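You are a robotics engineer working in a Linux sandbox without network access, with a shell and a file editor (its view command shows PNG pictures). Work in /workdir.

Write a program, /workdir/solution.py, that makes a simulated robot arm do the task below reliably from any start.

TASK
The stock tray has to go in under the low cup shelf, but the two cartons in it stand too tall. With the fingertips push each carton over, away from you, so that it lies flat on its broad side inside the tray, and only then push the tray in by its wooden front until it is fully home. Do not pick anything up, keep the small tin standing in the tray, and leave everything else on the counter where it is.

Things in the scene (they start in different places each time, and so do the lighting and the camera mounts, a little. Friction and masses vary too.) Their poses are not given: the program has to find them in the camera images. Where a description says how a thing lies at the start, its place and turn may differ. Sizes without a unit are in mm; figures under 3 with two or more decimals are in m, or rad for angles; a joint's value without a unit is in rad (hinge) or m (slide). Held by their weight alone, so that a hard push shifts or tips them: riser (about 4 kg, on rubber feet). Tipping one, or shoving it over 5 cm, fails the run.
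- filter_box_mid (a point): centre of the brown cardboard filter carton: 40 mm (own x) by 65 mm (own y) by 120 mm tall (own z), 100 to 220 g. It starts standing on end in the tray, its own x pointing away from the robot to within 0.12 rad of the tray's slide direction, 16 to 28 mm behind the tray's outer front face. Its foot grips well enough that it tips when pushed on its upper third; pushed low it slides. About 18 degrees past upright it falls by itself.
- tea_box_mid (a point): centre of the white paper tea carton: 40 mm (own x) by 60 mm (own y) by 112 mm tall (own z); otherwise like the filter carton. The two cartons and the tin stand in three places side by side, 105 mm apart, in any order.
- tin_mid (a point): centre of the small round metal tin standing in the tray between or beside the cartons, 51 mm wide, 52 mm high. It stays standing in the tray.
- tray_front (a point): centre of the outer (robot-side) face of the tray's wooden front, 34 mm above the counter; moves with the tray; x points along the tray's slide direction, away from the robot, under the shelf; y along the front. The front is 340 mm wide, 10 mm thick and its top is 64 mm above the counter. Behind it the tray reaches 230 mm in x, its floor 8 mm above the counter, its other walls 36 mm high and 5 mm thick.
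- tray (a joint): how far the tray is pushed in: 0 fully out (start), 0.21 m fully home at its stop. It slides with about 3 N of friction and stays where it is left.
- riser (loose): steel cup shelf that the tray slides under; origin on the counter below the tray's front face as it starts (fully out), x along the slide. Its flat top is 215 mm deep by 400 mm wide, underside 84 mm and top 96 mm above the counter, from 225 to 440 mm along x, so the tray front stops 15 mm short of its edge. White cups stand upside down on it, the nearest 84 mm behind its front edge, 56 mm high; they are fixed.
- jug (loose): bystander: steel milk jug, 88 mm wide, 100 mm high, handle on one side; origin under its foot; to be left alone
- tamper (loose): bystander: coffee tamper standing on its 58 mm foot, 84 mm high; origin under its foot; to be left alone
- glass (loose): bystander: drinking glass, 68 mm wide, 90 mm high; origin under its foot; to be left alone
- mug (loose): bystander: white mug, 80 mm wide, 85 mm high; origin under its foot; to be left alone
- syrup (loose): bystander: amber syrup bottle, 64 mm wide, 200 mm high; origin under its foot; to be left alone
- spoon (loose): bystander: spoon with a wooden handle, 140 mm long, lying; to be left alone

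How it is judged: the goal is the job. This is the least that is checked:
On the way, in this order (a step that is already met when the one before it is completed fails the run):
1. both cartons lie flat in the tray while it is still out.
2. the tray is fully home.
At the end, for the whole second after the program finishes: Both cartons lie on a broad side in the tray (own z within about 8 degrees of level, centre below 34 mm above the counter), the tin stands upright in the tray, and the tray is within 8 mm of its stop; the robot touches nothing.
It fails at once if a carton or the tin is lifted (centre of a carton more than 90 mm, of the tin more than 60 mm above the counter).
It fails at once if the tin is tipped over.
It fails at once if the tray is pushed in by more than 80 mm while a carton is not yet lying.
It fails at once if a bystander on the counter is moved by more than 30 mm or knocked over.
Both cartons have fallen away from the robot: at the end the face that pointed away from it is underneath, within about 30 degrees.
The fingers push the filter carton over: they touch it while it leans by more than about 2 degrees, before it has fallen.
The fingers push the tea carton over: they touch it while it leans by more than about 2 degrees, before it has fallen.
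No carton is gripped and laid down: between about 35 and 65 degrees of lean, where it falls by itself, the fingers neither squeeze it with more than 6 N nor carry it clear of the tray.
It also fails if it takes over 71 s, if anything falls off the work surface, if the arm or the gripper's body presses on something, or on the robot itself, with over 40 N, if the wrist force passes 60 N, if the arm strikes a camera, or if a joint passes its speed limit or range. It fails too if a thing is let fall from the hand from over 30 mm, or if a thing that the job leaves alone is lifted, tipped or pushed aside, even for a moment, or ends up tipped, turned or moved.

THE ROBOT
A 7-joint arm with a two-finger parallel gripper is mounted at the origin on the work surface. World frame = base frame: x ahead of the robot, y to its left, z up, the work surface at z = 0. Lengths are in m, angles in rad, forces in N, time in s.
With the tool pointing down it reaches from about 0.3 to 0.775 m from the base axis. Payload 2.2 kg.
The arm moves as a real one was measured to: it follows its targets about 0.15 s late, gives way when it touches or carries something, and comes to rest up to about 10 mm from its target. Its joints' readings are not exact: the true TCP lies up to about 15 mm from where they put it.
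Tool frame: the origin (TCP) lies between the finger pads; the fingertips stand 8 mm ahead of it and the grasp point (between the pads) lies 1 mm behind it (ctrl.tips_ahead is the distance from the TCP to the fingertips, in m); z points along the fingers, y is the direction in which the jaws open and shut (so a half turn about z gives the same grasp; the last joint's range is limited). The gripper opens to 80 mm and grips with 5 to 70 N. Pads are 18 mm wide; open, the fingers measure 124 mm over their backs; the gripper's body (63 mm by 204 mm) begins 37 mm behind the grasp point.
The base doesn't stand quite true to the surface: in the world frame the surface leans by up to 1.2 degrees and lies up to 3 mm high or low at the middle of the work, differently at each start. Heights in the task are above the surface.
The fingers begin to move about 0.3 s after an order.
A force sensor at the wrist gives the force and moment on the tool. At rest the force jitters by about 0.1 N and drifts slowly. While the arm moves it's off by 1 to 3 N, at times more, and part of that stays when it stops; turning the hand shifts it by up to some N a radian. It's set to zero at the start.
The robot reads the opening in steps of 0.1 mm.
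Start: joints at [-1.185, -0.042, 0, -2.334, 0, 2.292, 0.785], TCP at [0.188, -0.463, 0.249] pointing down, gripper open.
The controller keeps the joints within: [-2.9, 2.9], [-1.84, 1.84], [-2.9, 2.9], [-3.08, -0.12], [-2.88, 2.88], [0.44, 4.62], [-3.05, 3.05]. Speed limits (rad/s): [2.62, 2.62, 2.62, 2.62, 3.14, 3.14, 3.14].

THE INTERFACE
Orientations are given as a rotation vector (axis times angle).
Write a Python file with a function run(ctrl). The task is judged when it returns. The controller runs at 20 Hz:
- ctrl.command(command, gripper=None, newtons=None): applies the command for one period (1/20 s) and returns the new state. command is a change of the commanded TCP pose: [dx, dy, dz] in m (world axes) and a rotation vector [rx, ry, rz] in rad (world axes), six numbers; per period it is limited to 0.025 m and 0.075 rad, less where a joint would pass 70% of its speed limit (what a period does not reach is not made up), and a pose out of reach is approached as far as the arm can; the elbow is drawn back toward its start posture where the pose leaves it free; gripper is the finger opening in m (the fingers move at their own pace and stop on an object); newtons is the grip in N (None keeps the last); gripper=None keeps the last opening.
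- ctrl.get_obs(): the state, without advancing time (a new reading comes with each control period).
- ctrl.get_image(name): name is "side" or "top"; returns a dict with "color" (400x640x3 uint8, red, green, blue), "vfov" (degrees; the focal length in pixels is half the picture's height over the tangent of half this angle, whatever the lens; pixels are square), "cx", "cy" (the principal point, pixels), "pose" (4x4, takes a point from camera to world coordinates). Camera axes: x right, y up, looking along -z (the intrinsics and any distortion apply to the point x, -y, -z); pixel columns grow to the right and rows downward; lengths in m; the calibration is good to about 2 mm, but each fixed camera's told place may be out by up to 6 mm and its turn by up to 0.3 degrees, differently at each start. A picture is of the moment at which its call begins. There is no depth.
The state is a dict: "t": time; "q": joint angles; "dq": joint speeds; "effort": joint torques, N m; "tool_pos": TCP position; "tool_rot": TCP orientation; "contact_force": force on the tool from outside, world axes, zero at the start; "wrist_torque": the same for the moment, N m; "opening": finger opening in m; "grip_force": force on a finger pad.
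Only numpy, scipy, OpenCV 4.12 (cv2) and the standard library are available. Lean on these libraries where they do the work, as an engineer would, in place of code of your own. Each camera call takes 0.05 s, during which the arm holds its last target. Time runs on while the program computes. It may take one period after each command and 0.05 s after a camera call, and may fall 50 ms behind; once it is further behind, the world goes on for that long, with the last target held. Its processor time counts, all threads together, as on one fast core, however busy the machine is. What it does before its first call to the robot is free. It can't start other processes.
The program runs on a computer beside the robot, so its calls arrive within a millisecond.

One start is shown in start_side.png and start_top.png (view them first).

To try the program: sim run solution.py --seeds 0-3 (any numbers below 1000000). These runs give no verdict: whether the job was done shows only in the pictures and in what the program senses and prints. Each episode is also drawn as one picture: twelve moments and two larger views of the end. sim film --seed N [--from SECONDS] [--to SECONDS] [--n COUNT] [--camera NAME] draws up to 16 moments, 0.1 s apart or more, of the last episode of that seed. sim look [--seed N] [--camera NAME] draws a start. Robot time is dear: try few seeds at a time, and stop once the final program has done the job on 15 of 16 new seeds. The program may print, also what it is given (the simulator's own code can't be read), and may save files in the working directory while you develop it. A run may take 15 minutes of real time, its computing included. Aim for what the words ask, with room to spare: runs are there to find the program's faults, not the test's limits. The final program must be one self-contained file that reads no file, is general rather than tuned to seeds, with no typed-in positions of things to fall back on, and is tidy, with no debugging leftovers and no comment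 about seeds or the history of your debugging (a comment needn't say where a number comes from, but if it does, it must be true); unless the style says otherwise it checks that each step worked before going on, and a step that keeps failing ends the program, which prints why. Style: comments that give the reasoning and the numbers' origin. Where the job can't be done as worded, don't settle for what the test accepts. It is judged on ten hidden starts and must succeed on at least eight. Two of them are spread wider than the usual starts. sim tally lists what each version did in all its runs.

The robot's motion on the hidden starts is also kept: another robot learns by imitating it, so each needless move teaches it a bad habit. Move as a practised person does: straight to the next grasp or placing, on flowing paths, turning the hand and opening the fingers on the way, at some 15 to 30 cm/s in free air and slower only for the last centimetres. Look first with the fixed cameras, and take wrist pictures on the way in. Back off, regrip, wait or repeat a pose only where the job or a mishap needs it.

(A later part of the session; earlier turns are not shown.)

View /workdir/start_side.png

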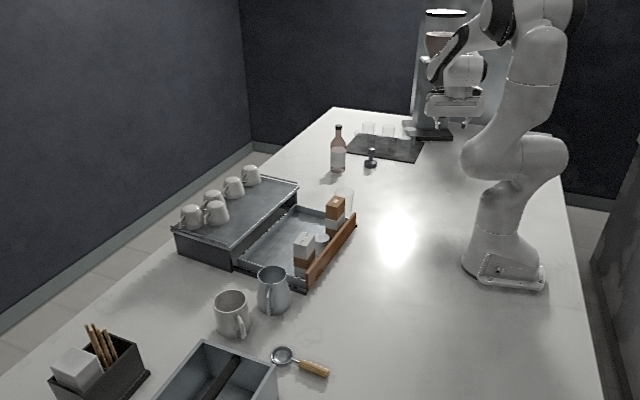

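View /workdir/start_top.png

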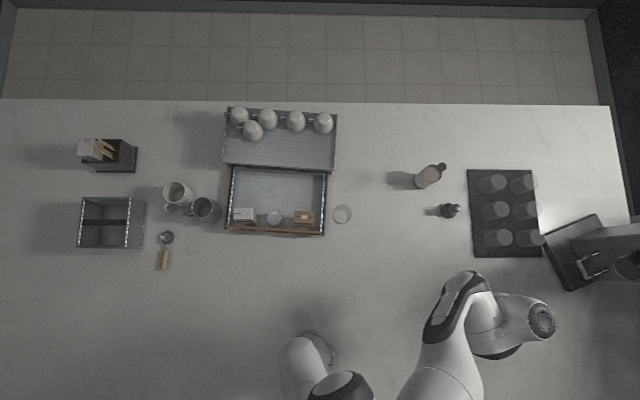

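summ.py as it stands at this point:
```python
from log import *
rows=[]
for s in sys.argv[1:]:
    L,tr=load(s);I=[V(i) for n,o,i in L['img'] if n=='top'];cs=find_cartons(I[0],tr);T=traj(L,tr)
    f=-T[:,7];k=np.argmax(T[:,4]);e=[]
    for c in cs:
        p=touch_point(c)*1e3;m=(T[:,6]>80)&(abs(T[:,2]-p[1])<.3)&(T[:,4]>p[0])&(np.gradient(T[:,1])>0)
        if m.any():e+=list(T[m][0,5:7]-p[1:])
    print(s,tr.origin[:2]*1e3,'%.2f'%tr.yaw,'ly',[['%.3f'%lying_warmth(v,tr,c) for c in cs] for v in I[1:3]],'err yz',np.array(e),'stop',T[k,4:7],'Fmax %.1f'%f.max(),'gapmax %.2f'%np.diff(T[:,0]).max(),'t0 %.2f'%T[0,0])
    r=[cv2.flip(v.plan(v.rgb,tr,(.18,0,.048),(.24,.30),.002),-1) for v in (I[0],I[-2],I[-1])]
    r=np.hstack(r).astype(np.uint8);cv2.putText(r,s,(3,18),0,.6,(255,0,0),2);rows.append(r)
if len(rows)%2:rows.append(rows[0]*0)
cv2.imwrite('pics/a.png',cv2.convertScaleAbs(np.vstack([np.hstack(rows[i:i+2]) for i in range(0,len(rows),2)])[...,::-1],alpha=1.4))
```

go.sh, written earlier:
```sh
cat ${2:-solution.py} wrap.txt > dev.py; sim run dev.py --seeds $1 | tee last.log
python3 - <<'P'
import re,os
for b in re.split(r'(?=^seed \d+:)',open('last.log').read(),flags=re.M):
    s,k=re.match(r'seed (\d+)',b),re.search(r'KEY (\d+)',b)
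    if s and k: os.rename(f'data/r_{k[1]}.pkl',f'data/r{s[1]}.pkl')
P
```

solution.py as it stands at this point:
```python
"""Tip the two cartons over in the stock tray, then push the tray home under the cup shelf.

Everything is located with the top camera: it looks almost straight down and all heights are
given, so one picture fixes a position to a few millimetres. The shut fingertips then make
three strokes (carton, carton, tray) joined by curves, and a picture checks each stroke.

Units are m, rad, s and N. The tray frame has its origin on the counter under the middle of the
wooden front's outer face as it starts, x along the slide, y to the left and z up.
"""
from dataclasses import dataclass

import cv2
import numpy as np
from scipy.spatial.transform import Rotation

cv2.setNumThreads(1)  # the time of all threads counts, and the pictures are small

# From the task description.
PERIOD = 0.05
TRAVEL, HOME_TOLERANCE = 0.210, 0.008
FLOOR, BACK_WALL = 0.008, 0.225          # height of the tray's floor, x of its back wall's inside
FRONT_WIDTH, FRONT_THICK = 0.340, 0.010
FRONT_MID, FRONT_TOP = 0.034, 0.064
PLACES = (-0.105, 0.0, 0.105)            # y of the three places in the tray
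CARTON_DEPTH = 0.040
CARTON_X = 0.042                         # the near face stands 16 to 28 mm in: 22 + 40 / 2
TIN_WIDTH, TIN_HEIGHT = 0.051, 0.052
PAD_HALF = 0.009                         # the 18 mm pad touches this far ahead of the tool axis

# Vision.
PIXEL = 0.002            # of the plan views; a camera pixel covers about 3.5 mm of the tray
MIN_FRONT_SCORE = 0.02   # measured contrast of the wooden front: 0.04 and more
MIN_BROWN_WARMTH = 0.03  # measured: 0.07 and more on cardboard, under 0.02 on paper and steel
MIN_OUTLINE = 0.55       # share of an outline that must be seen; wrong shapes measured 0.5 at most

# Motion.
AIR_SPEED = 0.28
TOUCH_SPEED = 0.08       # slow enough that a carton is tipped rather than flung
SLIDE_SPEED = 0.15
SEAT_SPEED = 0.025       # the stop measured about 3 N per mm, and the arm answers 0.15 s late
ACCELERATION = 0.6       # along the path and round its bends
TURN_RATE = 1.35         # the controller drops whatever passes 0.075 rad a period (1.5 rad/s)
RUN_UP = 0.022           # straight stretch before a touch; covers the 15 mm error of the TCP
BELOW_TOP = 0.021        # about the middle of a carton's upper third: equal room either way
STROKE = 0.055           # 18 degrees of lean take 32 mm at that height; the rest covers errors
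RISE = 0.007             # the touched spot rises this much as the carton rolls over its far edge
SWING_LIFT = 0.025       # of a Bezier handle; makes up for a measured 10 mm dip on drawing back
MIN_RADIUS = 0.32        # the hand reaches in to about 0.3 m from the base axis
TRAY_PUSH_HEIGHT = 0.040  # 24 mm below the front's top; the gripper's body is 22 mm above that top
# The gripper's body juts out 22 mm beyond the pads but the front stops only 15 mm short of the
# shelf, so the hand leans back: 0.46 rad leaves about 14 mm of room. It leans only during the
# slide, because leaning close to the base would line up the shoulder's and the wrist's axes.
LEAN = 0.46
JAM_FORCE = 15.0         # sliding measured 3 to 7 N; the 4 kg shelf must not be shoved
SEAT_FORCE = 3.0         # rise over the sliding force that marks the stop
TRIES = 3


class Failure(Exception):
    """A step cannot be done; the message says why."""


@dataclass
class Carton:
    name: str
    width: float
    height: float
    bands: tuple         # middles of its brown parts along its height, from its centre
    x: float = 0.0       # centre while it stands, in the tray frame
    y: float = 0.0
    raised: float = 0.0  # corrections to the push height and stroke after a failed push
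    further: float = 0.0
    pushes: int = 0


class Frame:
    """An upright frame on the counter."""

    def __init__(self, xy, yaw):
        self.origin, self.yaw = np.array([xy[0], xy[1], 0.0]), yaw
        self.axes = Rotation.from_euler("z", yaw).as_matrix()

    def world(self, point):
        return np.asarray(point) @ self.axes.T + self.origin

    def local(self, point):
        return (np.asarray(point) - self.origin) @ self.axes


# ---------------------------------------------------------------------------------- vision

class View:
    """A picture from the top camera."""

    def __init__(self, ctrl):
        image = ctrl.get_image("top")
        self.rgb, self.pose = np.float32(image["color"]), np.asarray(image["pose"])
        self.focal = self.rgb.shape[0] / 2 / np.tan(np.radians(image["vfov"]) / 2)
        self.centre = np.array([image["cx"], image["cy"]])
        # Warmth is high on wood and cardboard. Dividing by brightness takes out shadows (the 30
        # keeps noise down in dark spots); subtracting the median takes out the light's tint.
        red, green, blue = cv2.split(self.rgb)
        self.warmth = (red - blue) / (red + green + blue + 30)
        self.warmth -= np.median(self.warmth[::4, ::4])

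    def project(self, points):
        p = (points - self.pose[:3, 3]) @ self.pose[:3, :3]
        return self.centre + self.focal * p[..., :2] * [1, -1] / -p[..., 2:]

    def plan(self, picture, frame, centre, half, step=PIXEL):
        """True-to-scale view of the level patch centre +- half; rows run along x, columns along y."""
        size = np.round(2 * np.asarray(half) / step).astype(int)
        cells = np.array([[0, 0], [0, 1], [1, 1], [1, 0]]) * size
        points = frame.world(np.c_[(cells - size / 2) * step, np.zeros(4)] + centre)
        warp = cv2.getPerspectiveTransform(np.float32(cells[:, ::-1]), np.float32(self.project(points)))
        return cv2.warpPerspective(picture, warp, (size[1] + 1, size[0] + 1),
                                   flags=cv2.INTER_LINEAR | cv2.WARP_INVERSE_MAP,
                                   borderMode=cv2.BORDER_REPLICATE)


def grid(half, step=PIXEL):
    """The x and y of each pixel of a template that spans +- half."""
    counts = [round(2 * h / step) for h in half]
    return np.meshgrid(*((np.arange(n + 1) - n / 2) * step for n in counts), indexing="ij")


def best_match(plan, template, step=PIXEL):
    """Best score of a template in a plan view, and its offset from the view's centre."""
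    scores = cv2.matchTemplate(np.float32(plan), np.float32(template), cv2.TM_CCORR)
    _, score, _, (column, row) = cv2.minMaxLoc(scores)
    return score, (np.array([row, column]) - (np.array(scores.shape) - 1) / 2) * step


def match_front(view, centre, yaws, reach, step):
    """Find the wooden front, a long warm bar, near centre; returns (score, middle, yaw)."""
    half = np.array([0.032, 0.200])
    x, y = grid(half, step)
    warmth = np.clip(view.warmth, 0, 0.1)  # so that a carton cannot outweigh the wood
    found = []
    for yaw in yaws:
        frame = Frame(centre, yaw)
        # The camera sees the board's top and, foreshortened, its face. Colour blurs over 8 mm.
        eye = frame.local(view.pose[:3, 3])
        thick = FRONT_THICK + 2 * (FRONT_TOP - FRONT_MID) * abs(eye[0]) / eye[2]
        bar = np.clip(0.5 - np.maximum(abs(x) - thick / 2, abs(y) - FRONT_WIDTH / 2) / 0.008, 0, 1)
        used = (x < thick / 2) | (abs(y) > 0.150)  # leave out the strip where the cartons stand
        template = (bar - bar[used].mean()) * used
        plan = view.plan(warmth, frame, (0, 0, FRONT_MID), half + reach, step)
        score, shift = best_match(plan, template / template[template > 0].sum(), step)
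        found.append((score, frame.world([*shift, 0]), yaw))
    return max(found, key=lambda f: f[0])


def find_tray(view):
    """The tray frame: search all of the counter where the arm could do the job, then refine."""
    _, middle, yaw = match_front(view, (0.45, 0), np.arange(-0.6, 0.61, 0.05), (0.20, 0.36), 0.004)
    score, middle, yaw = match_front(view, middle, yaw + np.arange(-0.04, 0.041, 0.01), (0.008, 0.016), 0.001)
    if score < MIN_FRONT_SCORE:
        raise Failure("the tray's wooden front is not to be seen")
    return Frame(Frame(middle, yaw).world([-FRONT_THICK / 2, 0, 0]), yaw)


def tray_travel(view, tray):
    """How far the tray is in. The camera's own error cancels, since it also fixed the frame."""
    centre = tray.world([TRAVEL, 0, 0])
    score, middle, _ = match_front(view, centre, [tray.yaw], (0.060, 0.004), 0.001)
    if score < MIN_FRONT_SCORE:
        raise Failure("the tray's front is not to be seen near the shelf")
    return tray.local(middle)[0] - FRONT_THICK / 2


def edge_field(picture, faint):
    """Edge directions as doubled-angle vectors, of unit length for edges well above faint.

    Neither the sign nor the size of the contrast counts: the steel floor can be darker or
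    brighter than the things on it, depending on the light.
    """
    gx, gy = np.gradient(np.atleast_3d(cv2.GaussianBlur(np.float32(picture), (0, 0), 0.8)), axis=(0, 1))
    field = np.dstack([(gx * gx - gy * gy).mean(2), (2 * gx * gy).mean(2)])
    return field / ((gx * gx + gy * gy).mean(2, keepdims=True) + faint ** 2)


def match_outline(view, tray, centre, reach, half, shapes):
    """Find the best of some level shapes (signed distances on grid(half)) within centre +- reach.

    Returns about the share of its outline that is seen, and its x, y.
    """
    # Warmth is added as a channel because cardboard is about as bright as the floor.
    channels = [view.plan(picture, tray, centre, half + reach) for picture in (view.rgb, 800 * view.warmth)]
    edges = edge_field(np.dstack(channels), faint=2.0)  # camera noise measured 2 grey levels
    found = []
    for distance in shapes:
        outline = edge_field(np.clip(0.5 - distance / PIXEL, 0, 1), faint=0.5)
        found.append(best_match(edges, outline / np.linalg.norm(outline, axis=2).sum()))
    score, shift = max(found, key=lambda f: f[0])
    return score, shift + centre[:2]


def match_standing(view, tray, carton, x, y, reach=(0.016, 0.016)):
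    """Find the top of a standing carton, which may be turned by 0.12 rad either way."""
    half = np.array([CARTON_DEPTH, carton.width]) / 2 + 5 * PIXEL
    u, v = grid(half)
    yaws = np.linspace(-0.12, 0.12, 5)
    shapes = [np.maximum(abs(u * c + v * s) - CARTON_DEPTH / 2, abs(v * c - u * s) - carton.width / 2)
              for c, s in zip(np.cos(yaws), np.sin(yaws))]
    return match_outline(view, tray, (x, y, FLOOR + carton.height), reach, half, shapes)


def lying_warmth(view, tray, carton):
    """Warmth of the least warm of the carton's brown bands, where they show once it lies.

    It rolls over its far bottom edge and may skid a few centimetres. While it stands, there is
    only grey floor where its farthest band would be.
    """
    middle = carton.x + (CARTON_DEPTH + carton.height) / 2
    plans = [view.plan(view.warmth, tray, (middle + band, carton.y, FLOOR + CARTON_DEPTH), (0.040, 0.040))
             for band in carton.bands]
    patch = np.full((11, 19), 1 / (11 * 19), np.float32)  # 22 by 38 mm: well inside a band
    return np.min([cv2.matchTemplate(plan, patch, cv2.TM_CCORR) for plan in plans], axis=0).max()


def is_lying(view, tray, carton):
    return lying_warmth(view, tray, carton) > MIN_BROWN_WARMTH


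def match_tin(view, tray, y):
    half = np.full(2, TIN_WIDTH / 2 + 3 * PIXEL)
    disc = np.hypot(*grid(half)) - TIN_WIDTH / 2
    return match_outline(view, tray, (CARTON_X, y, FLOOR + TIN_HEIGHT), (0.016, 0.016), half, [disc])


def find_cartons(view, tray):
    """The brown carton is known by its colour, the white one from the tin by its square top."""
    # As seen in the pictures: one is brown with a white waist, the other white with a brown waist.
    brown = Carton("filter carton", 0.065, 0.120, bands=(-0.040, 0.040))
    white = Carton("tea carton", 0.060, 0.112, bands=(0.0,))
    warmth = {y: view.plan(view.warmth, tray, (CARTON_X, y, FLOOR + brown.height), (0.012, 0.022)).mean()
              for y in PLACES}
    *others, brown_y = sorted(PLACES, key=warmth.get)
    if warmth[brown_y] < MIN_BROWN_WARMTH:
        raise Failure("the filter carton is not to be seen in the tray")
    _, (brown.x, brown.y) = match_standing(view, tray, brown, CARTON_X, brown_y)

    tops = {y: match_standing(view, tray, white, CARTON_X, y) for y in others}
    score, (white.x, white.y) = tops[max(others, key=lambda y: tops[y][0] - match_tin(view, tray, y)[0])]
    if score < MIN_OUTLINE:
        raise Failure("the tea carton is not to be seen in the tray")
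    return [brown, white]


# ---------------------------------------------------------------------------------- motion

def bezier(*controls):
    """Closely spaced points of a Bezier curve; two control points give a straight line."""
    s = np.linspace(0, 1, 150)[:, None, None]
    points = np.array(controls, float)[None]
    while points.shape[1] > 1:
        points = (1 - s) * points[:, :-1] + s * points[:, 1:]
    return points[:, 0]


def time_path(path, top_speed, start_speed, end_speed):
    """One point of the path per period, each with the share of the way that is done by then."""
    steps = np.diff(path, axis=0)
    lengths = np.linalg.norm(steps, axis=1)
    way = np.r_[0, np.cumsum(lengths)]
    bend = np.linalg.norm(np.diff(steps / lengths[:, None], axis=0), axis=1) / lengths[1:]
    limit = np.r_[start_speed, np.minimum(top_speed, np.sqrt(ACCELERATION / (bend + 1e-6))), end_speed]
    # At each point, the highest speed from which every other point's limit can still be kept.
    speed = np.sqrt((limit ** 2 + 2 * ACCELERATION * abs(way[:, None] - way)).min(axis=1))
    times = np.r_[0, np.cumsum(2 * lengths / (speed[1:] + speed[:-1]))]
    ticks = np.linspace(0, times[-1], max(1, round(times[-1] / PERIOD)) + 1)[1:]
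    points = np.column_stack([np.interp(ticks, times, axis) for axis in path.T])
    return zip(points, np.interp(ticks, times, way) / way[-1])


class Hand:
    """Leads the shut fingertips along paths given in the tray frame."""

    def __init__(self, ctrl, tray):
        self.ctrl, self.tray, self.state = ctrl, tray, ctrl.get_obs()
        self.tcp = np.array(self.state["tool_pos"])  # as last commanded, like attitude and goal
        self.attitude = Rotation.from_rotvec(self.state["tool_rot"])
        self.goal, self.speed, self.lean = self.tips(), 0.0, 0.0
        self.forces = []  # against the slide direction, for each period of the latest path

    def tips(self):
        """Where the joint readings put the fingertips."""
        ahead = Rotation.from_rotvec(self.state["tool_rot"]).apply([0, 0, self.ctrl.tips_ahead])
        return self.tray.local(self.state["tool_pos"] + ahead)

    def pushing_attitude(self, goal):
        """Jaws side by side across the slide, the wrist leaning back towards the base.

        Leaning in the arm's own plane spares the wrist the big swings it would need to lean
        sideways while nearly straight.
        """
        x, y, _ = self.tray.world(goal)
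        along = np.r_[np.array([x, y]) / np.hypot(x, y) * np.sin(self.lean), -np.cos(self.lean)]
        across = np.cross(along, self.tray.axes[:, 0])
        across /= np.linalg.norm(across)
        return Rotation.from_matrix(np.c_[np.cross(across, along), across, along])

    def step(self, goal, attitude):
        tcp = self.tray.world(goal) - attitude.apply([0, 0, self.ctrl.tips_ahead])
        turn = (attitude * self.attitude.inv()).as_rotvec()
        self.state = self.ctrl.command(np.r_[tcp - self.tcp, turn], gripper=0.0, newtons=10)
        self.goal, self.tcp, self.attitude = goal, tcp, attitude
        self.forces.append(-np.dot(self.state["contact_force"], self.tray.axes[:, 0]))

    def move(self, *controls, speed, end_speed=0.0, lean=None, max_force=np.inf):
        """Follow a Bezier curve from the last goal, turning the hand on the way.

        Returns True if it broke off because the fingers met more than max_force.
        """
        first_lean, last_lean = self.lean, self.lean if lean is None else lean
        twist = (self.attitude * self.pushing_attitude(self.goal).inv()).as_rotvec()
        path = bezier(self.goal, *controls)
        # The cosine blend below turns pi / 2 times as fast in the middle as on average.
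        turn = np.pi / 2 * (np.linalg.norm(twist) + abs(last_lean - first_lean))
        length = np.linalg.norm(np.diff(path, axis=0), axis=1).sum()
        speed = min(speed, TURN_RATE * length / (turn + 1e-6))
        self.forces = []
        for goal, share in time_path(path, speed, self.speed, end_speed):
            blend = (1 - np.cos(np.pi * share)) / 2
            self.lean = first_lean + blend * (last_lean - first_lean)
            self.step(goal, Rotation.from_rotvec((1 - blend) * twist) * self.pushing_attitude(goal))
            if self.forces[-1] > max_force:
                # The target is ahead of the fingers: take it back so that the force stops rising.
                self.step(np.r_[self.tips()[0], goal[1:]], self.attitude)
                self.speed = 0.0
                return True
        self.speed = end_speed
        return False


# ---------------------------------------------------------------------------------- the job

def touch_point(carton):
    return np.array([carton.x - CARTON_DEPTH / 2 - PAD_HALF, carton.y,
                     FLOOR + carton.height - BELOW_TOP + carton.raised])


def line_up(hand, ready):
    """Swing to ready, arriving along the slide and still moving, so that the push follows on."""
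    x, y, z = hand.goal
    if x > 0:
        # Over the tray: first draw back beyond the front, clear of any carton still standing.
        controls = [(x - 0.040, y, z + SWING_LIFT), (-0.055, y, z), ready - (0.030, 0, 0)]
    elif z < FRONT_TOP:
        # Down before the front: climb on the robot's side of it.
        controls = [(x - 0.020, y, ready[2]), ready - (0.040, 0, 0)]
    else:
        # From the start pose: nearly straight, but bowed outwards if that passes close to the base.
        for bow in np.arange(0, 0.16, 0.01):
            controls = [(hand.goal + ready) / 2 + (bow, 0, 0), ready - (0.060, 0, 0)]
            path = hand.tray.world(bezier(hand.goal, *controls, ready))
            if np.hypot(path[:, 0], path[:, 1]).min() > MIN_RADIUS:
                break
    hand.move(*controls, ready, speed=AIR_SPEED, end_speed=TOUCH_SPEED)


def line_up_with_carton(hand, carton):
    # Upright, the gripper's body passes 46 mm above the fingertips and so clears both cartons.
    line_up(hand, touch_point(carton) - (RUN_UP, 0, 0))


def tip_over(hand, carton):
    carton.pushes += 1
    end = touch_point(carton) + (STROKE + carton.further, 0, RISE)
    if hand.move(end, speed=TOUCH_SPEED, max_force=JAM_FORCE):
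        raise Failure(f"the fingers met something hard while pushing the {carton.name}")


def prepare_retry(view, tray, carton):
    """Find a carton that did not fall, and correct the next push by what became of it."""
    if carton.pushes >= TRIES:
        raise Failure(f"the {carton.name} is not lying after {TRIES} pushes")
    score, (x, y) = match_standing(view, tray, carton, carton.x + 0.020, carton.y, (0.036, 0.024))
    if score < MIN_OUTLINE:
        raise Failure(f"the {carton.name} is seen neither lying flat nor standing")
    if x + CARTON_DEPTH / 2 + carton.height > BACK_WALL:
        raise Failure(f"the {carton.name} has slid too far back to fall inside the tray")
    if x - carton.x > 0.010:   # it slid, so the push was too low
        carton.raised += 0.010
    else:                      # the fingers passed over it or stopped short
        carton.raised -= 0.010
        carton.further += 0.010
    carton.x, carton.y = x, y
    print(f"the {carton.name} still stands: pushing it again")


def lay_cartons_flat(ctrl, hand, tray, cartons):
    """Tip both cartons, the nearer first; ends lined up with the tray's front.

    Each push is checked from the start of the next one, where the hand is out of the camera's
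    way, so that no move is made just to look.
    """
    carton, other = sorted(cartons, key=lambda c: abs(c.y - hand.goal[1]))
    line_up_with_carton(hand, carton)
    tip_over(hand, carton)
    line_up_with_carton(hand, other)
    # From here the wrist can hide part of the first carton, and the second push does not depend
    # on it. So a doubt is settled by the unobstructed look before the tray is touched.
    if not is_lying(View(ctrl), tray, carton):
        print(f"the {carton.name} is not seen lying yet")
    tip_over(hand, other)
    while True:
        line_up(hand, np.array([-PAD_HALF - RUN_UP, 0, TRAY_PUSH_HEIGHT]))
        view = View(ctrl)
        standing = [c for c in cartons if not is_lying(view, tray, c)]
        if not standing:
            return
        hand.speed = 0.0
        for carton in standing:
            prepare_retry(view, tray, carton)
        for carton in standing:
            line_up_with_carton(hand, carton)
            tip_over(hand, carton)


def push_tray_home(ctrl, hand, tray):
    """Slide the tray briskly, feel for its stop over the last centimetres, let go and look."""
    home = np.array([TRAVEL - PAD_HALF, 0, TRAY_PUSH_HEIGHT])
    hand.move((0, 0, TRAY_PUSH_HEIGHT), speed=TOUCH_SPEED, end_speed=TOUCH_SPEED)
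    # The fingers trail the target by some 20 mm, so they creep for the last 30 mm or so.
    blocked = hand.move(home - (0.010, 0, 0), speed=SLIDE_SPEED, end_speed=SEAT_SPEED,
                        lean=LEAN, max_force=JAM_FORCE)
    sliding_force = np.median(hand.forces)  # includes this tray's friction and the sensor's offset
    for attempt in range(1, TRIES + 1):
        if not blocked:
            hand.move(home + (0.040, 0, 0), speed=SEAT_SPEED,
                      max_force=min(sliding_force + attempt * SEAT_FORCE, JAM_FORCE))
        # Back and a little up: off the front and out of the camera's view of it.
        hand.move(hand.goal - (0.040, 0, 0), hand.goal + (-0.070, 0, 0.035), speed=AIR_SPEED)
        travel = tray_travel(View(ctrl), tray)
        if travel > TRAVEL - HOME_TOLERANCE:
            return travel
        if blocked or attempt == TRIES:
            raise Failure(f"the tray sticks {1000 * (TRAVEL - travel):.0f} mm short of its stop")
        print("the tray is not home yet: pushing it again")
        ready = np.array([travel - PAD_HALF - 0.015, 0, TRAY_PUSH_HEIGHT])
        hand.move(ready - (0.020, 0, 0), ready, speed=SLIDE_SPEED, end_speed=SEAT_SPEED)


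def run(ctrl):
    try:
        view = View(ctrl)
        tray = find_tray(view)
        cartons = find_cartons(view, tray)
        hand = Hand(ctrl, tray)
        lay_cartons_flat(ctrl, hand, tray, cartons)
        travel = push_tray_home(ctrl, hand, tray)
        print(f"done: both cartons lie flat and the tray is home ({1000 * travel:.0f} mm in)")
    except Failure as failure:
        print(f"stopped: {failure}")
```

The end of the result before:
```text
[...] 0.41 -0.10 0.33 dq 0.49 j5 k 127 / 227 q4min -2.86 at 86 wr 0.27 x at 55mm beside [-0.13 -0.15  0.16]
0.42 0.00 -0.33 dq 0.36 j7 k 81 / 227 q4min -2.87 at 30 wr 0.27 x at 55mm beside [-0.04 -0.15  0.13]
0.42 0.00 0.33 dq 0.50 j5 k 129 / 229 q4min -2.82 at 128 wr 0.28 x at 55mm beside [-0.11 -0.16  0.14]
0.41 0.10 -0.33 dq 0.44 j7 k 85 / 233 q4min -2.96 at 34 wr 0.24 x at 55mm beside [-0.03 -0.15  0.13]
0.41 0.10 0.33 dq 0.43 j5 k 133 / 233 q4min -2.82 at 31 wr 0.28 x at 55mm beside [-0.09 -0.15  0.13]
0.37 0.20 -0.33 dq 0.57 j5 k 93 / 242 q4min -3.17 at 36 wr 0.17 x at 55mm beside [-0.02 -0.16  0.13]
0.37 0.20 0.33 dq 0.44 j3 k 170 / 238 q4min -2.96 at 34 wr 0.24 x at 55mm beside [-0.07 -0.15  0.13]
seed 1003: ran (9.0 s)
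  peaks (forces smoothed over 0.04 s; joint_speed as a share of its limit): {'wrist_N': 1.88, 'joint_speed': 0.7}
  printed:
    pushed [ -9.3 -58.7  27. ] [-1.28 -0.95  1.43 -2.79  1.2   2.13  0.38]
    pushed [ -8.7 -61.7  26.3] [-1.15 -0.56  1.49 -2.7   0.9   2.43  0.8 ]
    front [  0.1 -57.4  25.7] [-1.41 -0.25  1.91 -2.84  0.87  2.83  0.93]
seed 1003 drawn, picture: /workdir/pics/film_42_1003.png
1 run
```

```bash
cd /workdir; python3 - <<'E'
s=open('solution.py').read()
a=s.index('def line_up(hand');b=s.index('def tip_over')
s=s[:a]+'''def ready_point(carton):
    return touch_point(carton) - (RUN_UP, 0, 0)


def approach(hand, ready):
    """From the start pose to ready: nearly straight, bowed outwards only to stay clear of the base."""
    for bow in np.arange(0, 0.16, 0.01):
        controls = [(hand.goal + ready) / 2 + (bow, 0, 0), ready - (0.060, 0, 0), ready]
        path = hand.tray.world(bezier(hand.goal, *controls))
        if np.hypot(path[:, 0], path[:, 1]).min() > MIN_RADIUS:
            break
    hand.move(*controls, speed=AIR_SPEED, end_speed=TOUCH_SPEED)


def swing_to(hand, ready):
    """From one push to the next, arriving along the slide and still moving."""
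    x, y, z = hand.goal
    if z > FRONT_TOP:
        # Over the tray: first draw back beyond the front, clear of any carton still standing.
        controls = [(x - 0.040, y, z + SWING_LIFT), (-0.055, y, z), ready - (0.030, 0, 0)]
    else:
        # Down before the front: climb on the robot's side of it.
        controls = [(x - 0.020, y, ready[2]), ready - (0.040, 0, 0)]
    hand.move(*controls, ready, speed=AIR_SPEED, end_speed=TOUCH_SPEED)


'''+s[b:]
def rep(a,b):
    global s
    assert s.count(a)==1,a
    s=s.replace(a,b)
rep('''def tip_over(hand, carton):
''','''def tip_over(hand, carton):
    """The hand is upright: its body passes 46 mm above the fingertips and so clears both cartons."""
''')
rep('''    line_up_with_carton(hand, carton)
    tip_over(hand, carton)
    line_up_with_carton(hand, other)''','''    approach(hand, ready_point(carton))
    tip_over(hand, carton)
    swing_to(hand, ready_point(other))''')
rep("line_up_with_carton(hand, carton)","swing_to(hand, ready_point(carton))")
rep("line_up(hand,","swing_to(hand,")
open('solution.py','w').write(s)
E
python3 wide2.py | awk '{print}' | grep -E ' -0.33 dq'
cp solution.py probe.py; cat >> probe.py <<'E'

def run(ctrl):
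    tray=Frame((.345,.15),-.33);h=Hand(ctrl,tray)
    def say(n): print(n,((h.tips()-h.goal)*1e3).round(1),np.round(h.state['q'],2))
    for f,c in ((approach,Carton('a',.065,.12,(),.042,-.105)),(swing_to,Carton('b',.06,.112,(),.042,0.0))):
        f(h,ready_point(c));say('ready');tip_over(h,c);say('pushed')
    swing_to(h,np.array([-PAD_HALF-RUN_UP,0,TRAY_PUSH_HEIGHT]))
    h.move((0,0,TRAY_PUSH_HEIGHT),speed=.08)
    for i in range(6):h.step(h.goal,h.attitude)
    say('front')
E
sim run probe.py --seeds 1003
sed -i 's/Frame((.345,.15),-.33)/Frame((.385,0),.33)/; s/.042,0.0))/.042,0.105))/' probe.py; sim run probe.py --seeds 1003
```

```text
0.34 -0.19 -0.33 dq 0.39 j5 k 116 / 215 q4min -2.90 at 116 wr 0.25 x at 55mm beside [-0.04 -0.15  0.14]
0.38 -0.10 -0.33 dq 0.41 j5 k 121 / 220 q4min -2.87 at 122 wr 0.26 x at 55mm beside [-0.04 -0.15  0.13]
0.39 0.00 -0.33 dq 0.40 j7 k 80 / 226 q4min -2.94 at 31 wr 0.24 x at 55mm beside [-0.04 -0.15  0.13]
0.38 0.10 -0.33 dq 0.52 j7 k 88 / 234 q4min -2.97 at 40 wr 0.23 x at 55mm beside [-0.01 -0.16  0.13]
0.34 0.19 -0.33 dq 0.79 j5 k 93 / 240 q4min -3.06 at 42 wr 0.21 x at 55mm beside [-0.01 -0.15  0.13]
0.37 -0.20 -0.33 dq 0.29 j7 k 14 / 215 q4min -2.80 at 116 wr 0.28 x at 55mm beside [-0.05 -0.15  0.14]
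0.41 -0.10 -0.33 dq 0.30 j7 k 74 / 220 q4min -2.77 at 122 wr 0.29 x at 55mm beside [-0.05 -0.15  0.14]
0.42 0.00 -0.33 dq 0.36 j7 k 81 / 227 q4min -2.87 at 30 wr 0.27 x at 55mm beside [-0.04 -0.15  0.13]
0.41 0.10 -0.33 dq 0.44 j7 k 85 / 233 q4min -2.96 at 34 wr 0.24 x at 55mm beside [-0.03 -0.15  0.13]
0.37 0.20 -0.33 dq 0.62 j5 k 92 / 241 q4min -2.99 at 42 wr 0.23 x at 55mm beside [-0.01 -0.16  0.13]
seed 1003: ran (8.95 s)
  peaks (forces smoothed over 0.04 s; joint_speed as a share of its limit): {'wrist_N': 1.47, 'joint_speed': 0.4}
  printed:
    ready [-12.7  -9.6   5.2] [-0.26 -0.32  0.57 -3.04  0.41  2.72  1.  ]
    pushed [-10.9  -0.4   3.5] [-0.44 -0.12  0.57 -2.84  0.16  2.74  1.08]
    ready [-19.8 -12.7  10.5] [-0.19 -0.16  0.7  -2.89  0.21  2.76  1.4 ]
    pushed [-7.8 -2.6  2.5] [-0.18  0.06  0.48 -2.68 -0.06  2.75  1.47]
    front [-1.3 -3.3  2.2] [ 0.09  0.2   0.24 -2.78 -0.31  2.98  1.76]
seed 1003 drawn, picture: /workdir/pics/film_43_1003.png
1 run
seed 1003: ran (8.85 s)
  peaks (forces smoothed over 0.04 s; joint_speed as a share of its limit): {'wrist_N': 1.32, 'joint_speed': 0.26}
  printed:
    ready [-23.7   2.4   7.5] [-0.57 -0.01  0.3  -2.72  0.01  2.71  0.19]
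    pushed [-7.8  2.6  2.7] [-0.42  0.17  0.24 -2.48 -0.05  2.67  0.32]
    ready [-11.9  -7.   -0.9] [-0.11 -0.09  0.39 -2.89  0.09  2.79  0.62]
    pushed [-8.9 -0.2  3. ] [-0.05  0.06  0.32 -2.67 -0.03  2.75  0.75]
    front [-1.6 -0.4  2. ] [-0.08  0.21  0.06 -2.76 -0.05  2.99  0.48]
seed 1003 drawn, picture: /workdir/pics/film_44_1003.png
1 run
```

```bash
cd /workdir; sed -n '1,70p;215,420p' solution.py; bash go.sh 2000-2007 | grep -v -e KEY -e drawn -e printed; python3 summ.py $(seq 2000 2007)
```

View /workdir/pics/a.png

```text
"""Tip the two cartons over in the stock tray, then push the tray home under the cup shelf.

Everything is located with the top camera: it looks almost straight down and all heights are
given, so one picture fixes a position to a few millimetres. The shut fingertips then make
three strokes (carton, carton, tray) joined by curves, and a picture checks each stroke.

Units are m, rad, s and N. The tray frame has its origin on the counter under the middle of the
wooden front's outer face as it starts, x along the slide, y to the left and z up.
"""
from dataclasses import dataclass

import cv2
import numpy as np
from scipy.spatial.transform import Rotation

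cv2.setNumThreads(1)  # the time of all threads counts, and the pictures are small

# From the task description.
PERIOD = 0.05
TRAVEL, HOME_TOLERANCE = 0.210, 0.008
FLOOR, BACK_WALL = 0.008, 0.225          # height of the tray's floor, x of its back wall's inside
FRONT_WIDTH, FRONT_THICK = 0.340, 0.010
FRONT_MID, FRONT_TOP = 0.034, 0.064
PLACES = (-0.105, 0.0, 0.105)            # y of the three places in the tray
CARTON_DEPTH = 0.040
CARTON_X = 0.042                         # the near face stands 16 to 28 mm in: 22 + 40 / 2
TIN_WIDTH, TIN_HEIGHT = 0.051, 0.052
PAD_HALF = 0.009                         # the 18 mm pad touches this far ahead of the tool axis

# Vision.
PIXEL = 0.002            # of the plan views; a camera pixel covers about 3.5 mm of the tray
MIN_FRONT_SCORE = 0.02   # measured contrast of the wooden front: 0.04 and more
MIN_BROWN_WARMTH = 0.03  # measured: 0.07 and more on cardboard, under 0.02 on paper and steel
MIN_OUTLINE = 0.55       # share of an outline that must be seen; wrong shapes measured 0.5 at most

# Motion.
AIR_SPEED = 0.28
TOUCH_SPEED = 0.08       # slow enough that a carton is tipped rather than flung
SLIDE_SPEED = 0.15
SEAT_SPEED = 0.025       # the stop measured about 3 N per mm, and the arm answers 0.15 s late
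ACCELERATION = 0.6       # along the path and round its bends
TURN_RATE = 1.35         # the controller drops whatever passes 0.075 rad a period (1.5 rad/s)
RUN_UP = 0.022           # straight stretch before a touch; covers the 15 mm error of the TCP
BELOW_TOP = 0.021        # about the middle of a carton's upper third: equal room either way
STROKE = 0.055           # 18 degrees of lean take 32 mm at that height; the rest covers errors
RISE = 0.007             # the touched spot rises this much as the carton rolls over its far edge
SWING_LIFT = 0.025       # of a Bezier handle; makes up for a measured 10 mm dip on drawing back
MIN_RADIUS = 0.32        # the hand reaches in to about 0.3 m from the base axis
TRAY_PUSH_HEIGHT = 0.040  # 24 mm below the front's top; the gripper's body is 22 mm above that top
# The gripper's body juts out 22 mm beyond the pads but the front stops only 15 mm short of the
# shelf, so the hand leans back: 0.46 rad leaves about 14 mm of room. It leans only during the
# slide, because leaning close to the base would line up the shoulder's and the wrist's axes.
LEAN = 0.46
JAM_FORCE = 15.0         # sliding measured 3 to 7 N; the 4 kg shelf must not be shoved
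SEAT_FORCE = 3.0         # rise over the sliding force that marks the stop
TRIES = 3


class Failure(Exception):
    """A step cannot be done; the message says why."""


@dataclass
class Carton:
    name: str
    width: float
    height: float
    bands: tuple         # middles of its brown parts along its height, from its centre
    x: float = 0.0       # centre while it stands, in the tray frame
    y: float = 0.0
    middle = carton.x + (CARTON_DEPTH + carton.height) / 2
    plans = [view.plan(view.warmth, tray, (middle + band, carton.y, FLOOR + CARTON_DEPTH), (0.040, 0.040))
             for band in carton.bands]
    patch = np.full((11, 19), 1 / (11 * 19), np.float32)  # 22 by 38 mm: well inside a band
    return np.min([cv2.matchTemplate(plan, patch, cv2.TM_CCORR) for plan in plans], axis=0).max()


def is_lying(view, tray, carton):
    return lying_warmth(view, tray, carton) > MIN_BROWN_WARMTH


def match_tin(view, tray, y):
    half = np.full(2, TIN_WIDTH / 2 + 3 * PIXEL)
    disc = np.hypot(*grid(half)) - TIN_WIDTH / 2
    return match_outline(view, tray, (CARTON_X, y, FLOOR + TIN_HEIGHT), (0.016, 0.016), half, [disc])


def find_cartons(view, tray):
    """The brown carton is known by its colour, the white one from the tin by its square top."""
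    # As seen in the pictures: one is brown with a white waist, the other white with a brown waist.
    brown = Carton("filter carton", 0.065, 0.120, bands=(-0.040, 0.040))
    white = Carton("tea carton", 0.060, 0.112, bands=(0.0,))
    warmth = {y: view.plan(view.warmth, tray, (CARTON_X, y, FLOOR + brown.height), (0.012, 0.022)).mean()
              for y in PLACES}
    *others, brown_y = sorted(PLACES, key=warmth.get)
    if warmth[brown_y] < MIN_BROWN_WARMTH:
        raise Failure("the filter carton is not to be seen in the tray")
    _, (brown.x, brown.y) = match_standing(view, tray, brown, CARTON_X, brown_y)

    tops = {y: match_standing(view, tray, white, CARTON_X, y) for y in others}
    score, (white.x, white.y) = tops[max(others, key=lambda y: tops[y][0] - match_tin(view, tray, y)[0])]
    if score < MIN_OUTLINE:
        raise Failure("the tea carton is not to be seen in the tray")
    return [brown, white]


# ---------------------------------------------------------------------------------- motion

def bezier(*controls):
    """Closely spaced points of a Bezier curve; two control points give a straight line."""
    s = np.linspace(0, 1, 150)[:, None, None]
    points = np.array(controls, float)[None]
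    while points.shape[1] > 1:
        points = (1 - s) * points[:, :-1] + s * points[:, 1:]
    return points[:, 0]


def time_path(path, top_speed, start_speed, end_speed):
    """One point of the path per period, each with the share of the way that is done by then."""
    steps = np.diff(path, axis=0)
    lengths = np.linalg.norm(steps, axis=1)
    way = np.r_[0, np.cumsum(lengths)]
    bend = np.linalg.norm(np.diff(steps / lengths[:, None], axis=0), axis=1) / lengths[1:]
    limit = np.r_[start_speed, np.minimum(top_speed, np.sqrt(ACCELERATION / (bend + 1e-6))), end_speed]
    # At each point, the highest speed from which every other point's limit can still be kept.
    speed = np.sqrt((limit ** 2 + 2 * ACCELERATION * abs(way[:, None] - way)).min(axis=1))
    times = np.r_[0, np.cumsum(2 * lengths / (speed[1:] + speed[:-1]))]
    ticks = np.linspace(0, times[-1], max(1, round(times[-1] / PERIOD)) + 1)[1:]
    points = np.column_stack([np.interp(ticks, times, axis) for axis in path.T])
    return zip(points, np.interp(ticks, times, way) / way[-1])


class Hand:
    """Leads the shut fingertips along paths given in the tray frame."""

    def __init__(self, ctrl, tray):
        self.ctrl, self.tray, self.state = ctrl, tray, ctrl.get_obs()
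        self.tcp = np.array(self.state["tool_pos"])  # as last commanded, like attitude and goal
        self.attitude = Rotation.from_rotvec(self.state["tool_rot"])
        self.goal, self.speed, self.lean = self.tips(), 0.0, 0.0
        self.forces = []  # against the slide direction, for each period of the latest path

    def tips(self):
        """Where the joint readings put the fingertips."""
        ahead = Rotation.from_rotvec(self.state["tool_rot"]).apply([0, 0, self.ctrl.tips_ahead])
        return self.tray.local(self.state["tool_pos"] + ahead)

    def pushing_attitude(self, goal):
        """Jaws side by side across the slide, the wrist leaning back towards the base.

        Leaning in the arm's own plane spares the wrist the big swings it would need to lean
        sideways while nearly straight.
        """
        x, y, _ = self.tray.world(goal)
        along = np.r_[np.array([x, y]) / np.hypot(x, y) * np.sin(self.lean), -np.cos(self.lean)]
        across = np.cross(along, self.tray.axes[:, 0])
        across /= np.linalg.norm(across)
        return Rotation.from_matrix(np.c_[np.cross(across, along), across, along])

    def step(self, goal, attitude):
        tcp = self.tray.world(goal) - attitude.apply([0, 0, self.ctrl.tips_ahead])
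        turn = (attitude * self.attitude.inv()).as_rotvec()
        self.state = self.ctrl.command(np.r_[tcp - self.tcp, turn], gripper=0.0, newtons=10)
        self.goal, self.tcp, self.attitude = goal, tcp, attitude
        self.forces.append(-np.dot(self.state["contact_force"], self.tray.axes[:, 0]))

    def move(self, *controls, speed, end_speed=0.0, lean=None, max_force=np.inf):
        """Follow a Bezier curve from the last goal, turning the hand on the way.

        Returns True if it broke off because the fingers met more than max_force.
        """
        first_lean, last_lean = self.lean, self.lean if lean is None else lean
        twist = (self.attitude * self.pushing_attitude(self.goal).inv()).as_rotvec()
        path = bezier(self.goal, *controls)
        # The cosine blend below turns pi / 2 times as fast in the middle as on average.
        turn = np.pi / 2 * (np.linalg.norm(twist) + abs(last_lean - first_lean))
        length = np.linalg.norm(np.diff(path, axis=0), axis=1).sum()
        speed = min(speed, TURN_RATE * length / (turn + 1e-6))
        self.forces = []
        for goal, share in time_path(path, speed, self.speed, end_speed):
            blend = (1 - np.cos(np.pi * share)) / 2
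            self.lean = first_lean + blend * (last_lean - first_lean)
            self.step(goal, Rotation.from_rotvec((1 - blend) * twist) * self.pushing_attitude(goal))
            if self.forces[-1] > max_force:
                # The target is ahead of the fingers: take it back so that the force stops rising.
                self.step(np.r_[self.tips()[0], goal[1:]], self.attitude)
                self.speed = 0.0
                return True
        self.speed = end_speed
        return False


# ---------------------------------------------------------------------------------- the job

def touch_point(carton):
    return np.array([carton.x - CARTON_DEPTH / 2 - PAD_HALF, carton.y,
                     FLOOR + carton.height - BELOW_TOP + carton.raised])


def ready_point(carton):
    return touch_point(carton) - (RUN_UP, 0, 0)


def approach(hand, ready):
    """From the start pose to ready: nearly straight, bowed outwards only to stay clear of the base."""
    for bow in np.arange(0, 0.16, 0.01):
        controls = [(hand.goal + ready) / 2 + (bow, 0, 0), ready - (0.060, 0, 0), ready]
        path = hand.tray.world(bezier(hand.goal, *controls))
        if np.hypot(path[:, 0], path[:, 1]).min() > MIN_RADIUS:
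            break
    hand.move(*controls, speed=AIR_SPEED, end_speed=TOUCH_SPEED)


def swing_to(hand, ready):
    """From one push to the next, arriving along the slide and still moving."""
    x, y, z = hand.goal
    if z > FRONT_TOP:
        # Over the tray: first draw back beyond the front, clear of any carton still standing.
        controls = [(x - 0.040, y, z + SWING_LIFT), (-0.055, y, z), ready - (0.030, 0, 0)]
    else:
        # Down before the front: climb on the robot's side of it.
        controls = [(x - 0.020, y, ready[2]), ready - (0.040, 0, 0)]
    hand.move(*controls, ready, speed=AIR_SPEED, end_speed=TOUCH_SPEED)


def tip_over(hand, carton):
    """The hand is upright: its body passes 46 mm above the fingertips and so clears both cartons."""
    carton.pushes += 1
    end = touch_point(carton) + (STROKE + carton.further, 0, RISE)
    if hand.move(end, speed=TOUCH_SPEED, max_force=JAM_FORCE):
        raise Failure(f"the fingers met something hard while pushing the {carton.name}")


def prepare_retry(view, tray, carton):
    """Find a carton that did not fall, and correct the next push by what became of it."""
    if carton.pushes >= TRIES:
        raise Failure(f"the {carton.name} is not lying after {TRIES} pushes")
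    score, (x, y) = match_standing(view, tray, carton, carton.x + 0.020, carton.y, (0.036, 0.024))
    if score < MIN_OUTLINE:
        raise Failure(f"the {carton.name} is seen neither lying flat nor standing")
    if x + CARTON_DEPTH / 2 + carton.height > BACK_WALL:
        raise Failure(f"the {carton.name} has slid too far back to fall inside the tray")
    if x - carton.x > 0.010:   # it slid, so the push was too low
        carton.raised += 0.010
    else:                      # the fingers passed over it or stopped short
        carton.raised -= 0.010
        carton.further += 0.010
    carton.x, carton.y = x, y
    print(f"the {carton.name} still stands: pushing it again")


def lay_cartons_flat(ctrl, hand, tray, cartons):
    """Tip both cartons, the nearer first; ends lined up with the tray's front.

    Each push is checked from the start of the next one, where the hand is out of the camera's
    way, so that no move is made just to look.
    """
    carton, other = sorted(cartons, key=lambda c: abs(c.y - hand.goal[1]))
    approach(hand, ready_point(carton))
    tip_over(hand, carton)
    swing_to(hand, ready_point(other))
    # From here the wrist can hide part of the first carton, and the second push does not depend
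    # on it. So a doubt is settled by the unobstructed look before the tray is touched.
    if not is_lying(View(ctrl), tray, carton):
        print(f"the {carton.name} is not seen lying yet")
    tip_over(hand, other)
    while True:
        swing_to(hand, np.array([-PAD_HALF - RUN_UP, 0, TRAY_PUSH_HEIGHT]))
        view = View(ctrl)
        standing = [c for c in cartons if not is_lying(view, tray, c)]
        if not standing:
            return
        hand.speed = 0.0
        for carton in standing:
            prepare_retry(view, tray, carton)
        for carton in standing:
seed 2000: ran (12.45 s)
  peaks (forces smoothed over 0.04 s; joint_speed as a share of its limit): {'wrist_N': 11.62, 'joint_speed': 0.3}
    done: both cartons lie flat and the tray is home (209 mm in)
seed 2001: ran (11.8 s)
  peaks (forces smoothed over 0.04 s; joint_speed as a share of its limit): {'wrist_N': 9.04, 'joint_speed': 0.26}
    done: both cartons lie flat and the tray is home (211 mm in)
seed 2002: ran (12.25 s)
  peaks (forces smoothed over 0.04 s; joint_speed as a share of its limit): {'wrist_N': 10.34, 'joint_speed': 0.29}
    done: both cartons lie flat and the tray is home (210 mm in)
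seed 2003: ran (12.75 s)
  peaks (forces smoothed over 0.04 s; joint_speed as a share of its limit): {'wrist_N': 12.7, 'joint_speed': 0.29}
    done: both cartons lie flat and the tray is home (208 mm in)
seed 2004: ran (11.9 s)
  peaks (forces smoothed over 0.04 s; joint_speed as a share of its limit): {'wrist_N': 9.69, 'joint_speed': 0.26}
    done: both cartons lie flat and the tray is home (213 mm in)
seed 2005: ran (12.0 s)
  peaks (forces smoothed over 0.04 s; joint_speed as a share of its limit): {'wrist_N': 12.03, 'joint_speed': 0.27}
    done: both cartons lie flat and the tray is home (208 mm in)
seed 2006: ran (11.7 s)
  peaks (forces smoothed over 0.04 s; joint_speed as a share of its limit): {'wrist_N': 11.63, 'joint_speed': 0.28}
    done: both cartons lie flat and the tray is home (209 mm in)
seed 2007: ran (11.7 s)
  peaks (forces smoothed over 0.04 s; joint_speed as a share of its limit): {'wrist_N': 11.0, 'joint_speed': 0.26}
    done: both cartons lie flat and the tray is home (209 mm in)
8 run
2000 [456. 138.] 0.00 ly [['0.103', '-0.014'], ['0.103', '0.102']] err yz [-0.9  5.3 -1.8  5.6] stop [205.    1.   42.7] Fmax 9.8 gapmax 0.10 t0 0.10
2001 [460.1 -39.8] 0.20 ly [['-0.010', '0.098'], ['0.101', '0.099']] err yz [-0.3  6.5  1.3  5.7] stop [203.9  -0.6  42.4] Fmax 8.6 gapmax 0.10 t0 0.10
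2002 [469.7 143.7] -0.15 ly [['0.108', '-0.015'], ['0.108', '0.106']] err yz [-0.7  5.3 -1.2  5.6] stop [208.6  -1.   41.6] Fmax 9.8 gapmax 0.10 t0 0.10
2003 [451.1 196.1] 0.21 ly [['-0.016', '0.104'], ['0.108', '0.103']] err yz [-2.4  5.3 -0.7  5.7] stop [210.6   1.6  44. ] Fmax 10.8 gapmax 0.10 t0 0.10
2004 [433.7 -35. ] 0.07 ly [['-0.016', '0.091'], ['0.096', '0.091']] err yz [-0.7  6.3  2.   5.7] stop [206.3  -1.   42.6] Fmax 9.3 gapmax 0.10 t0 0.10
2005 [441.9  47.2] 0.17 ly [['-0.026', '0.094'], ['0.099', '0.095']] err yz [-0.9  5.9  1.4  5.7] stop [203.8  -0.5  44.4] Fmax 10.2 gapmax 0.10 t0 0.10
2006 [480.6 -68.6] -0.06 ly [['0.076', '-0.012'], ['0.077', '0.072']] err yz [ 2.   5.5 -0.1  5.9] stop [201.6  -2.1  44.4] Fmax 10.4 gapmax 0.10 t0 0.10
2007 [ 417.1 -112.8] 0.08 ly [['0.115', '-0.014'], ['0.114', '0.109']] err yz [2.7 5.7 0.1 7. ] stop [205.   -1.8  43.7] Fmax 9.7 gapmax 0.10 t0 0.10
```

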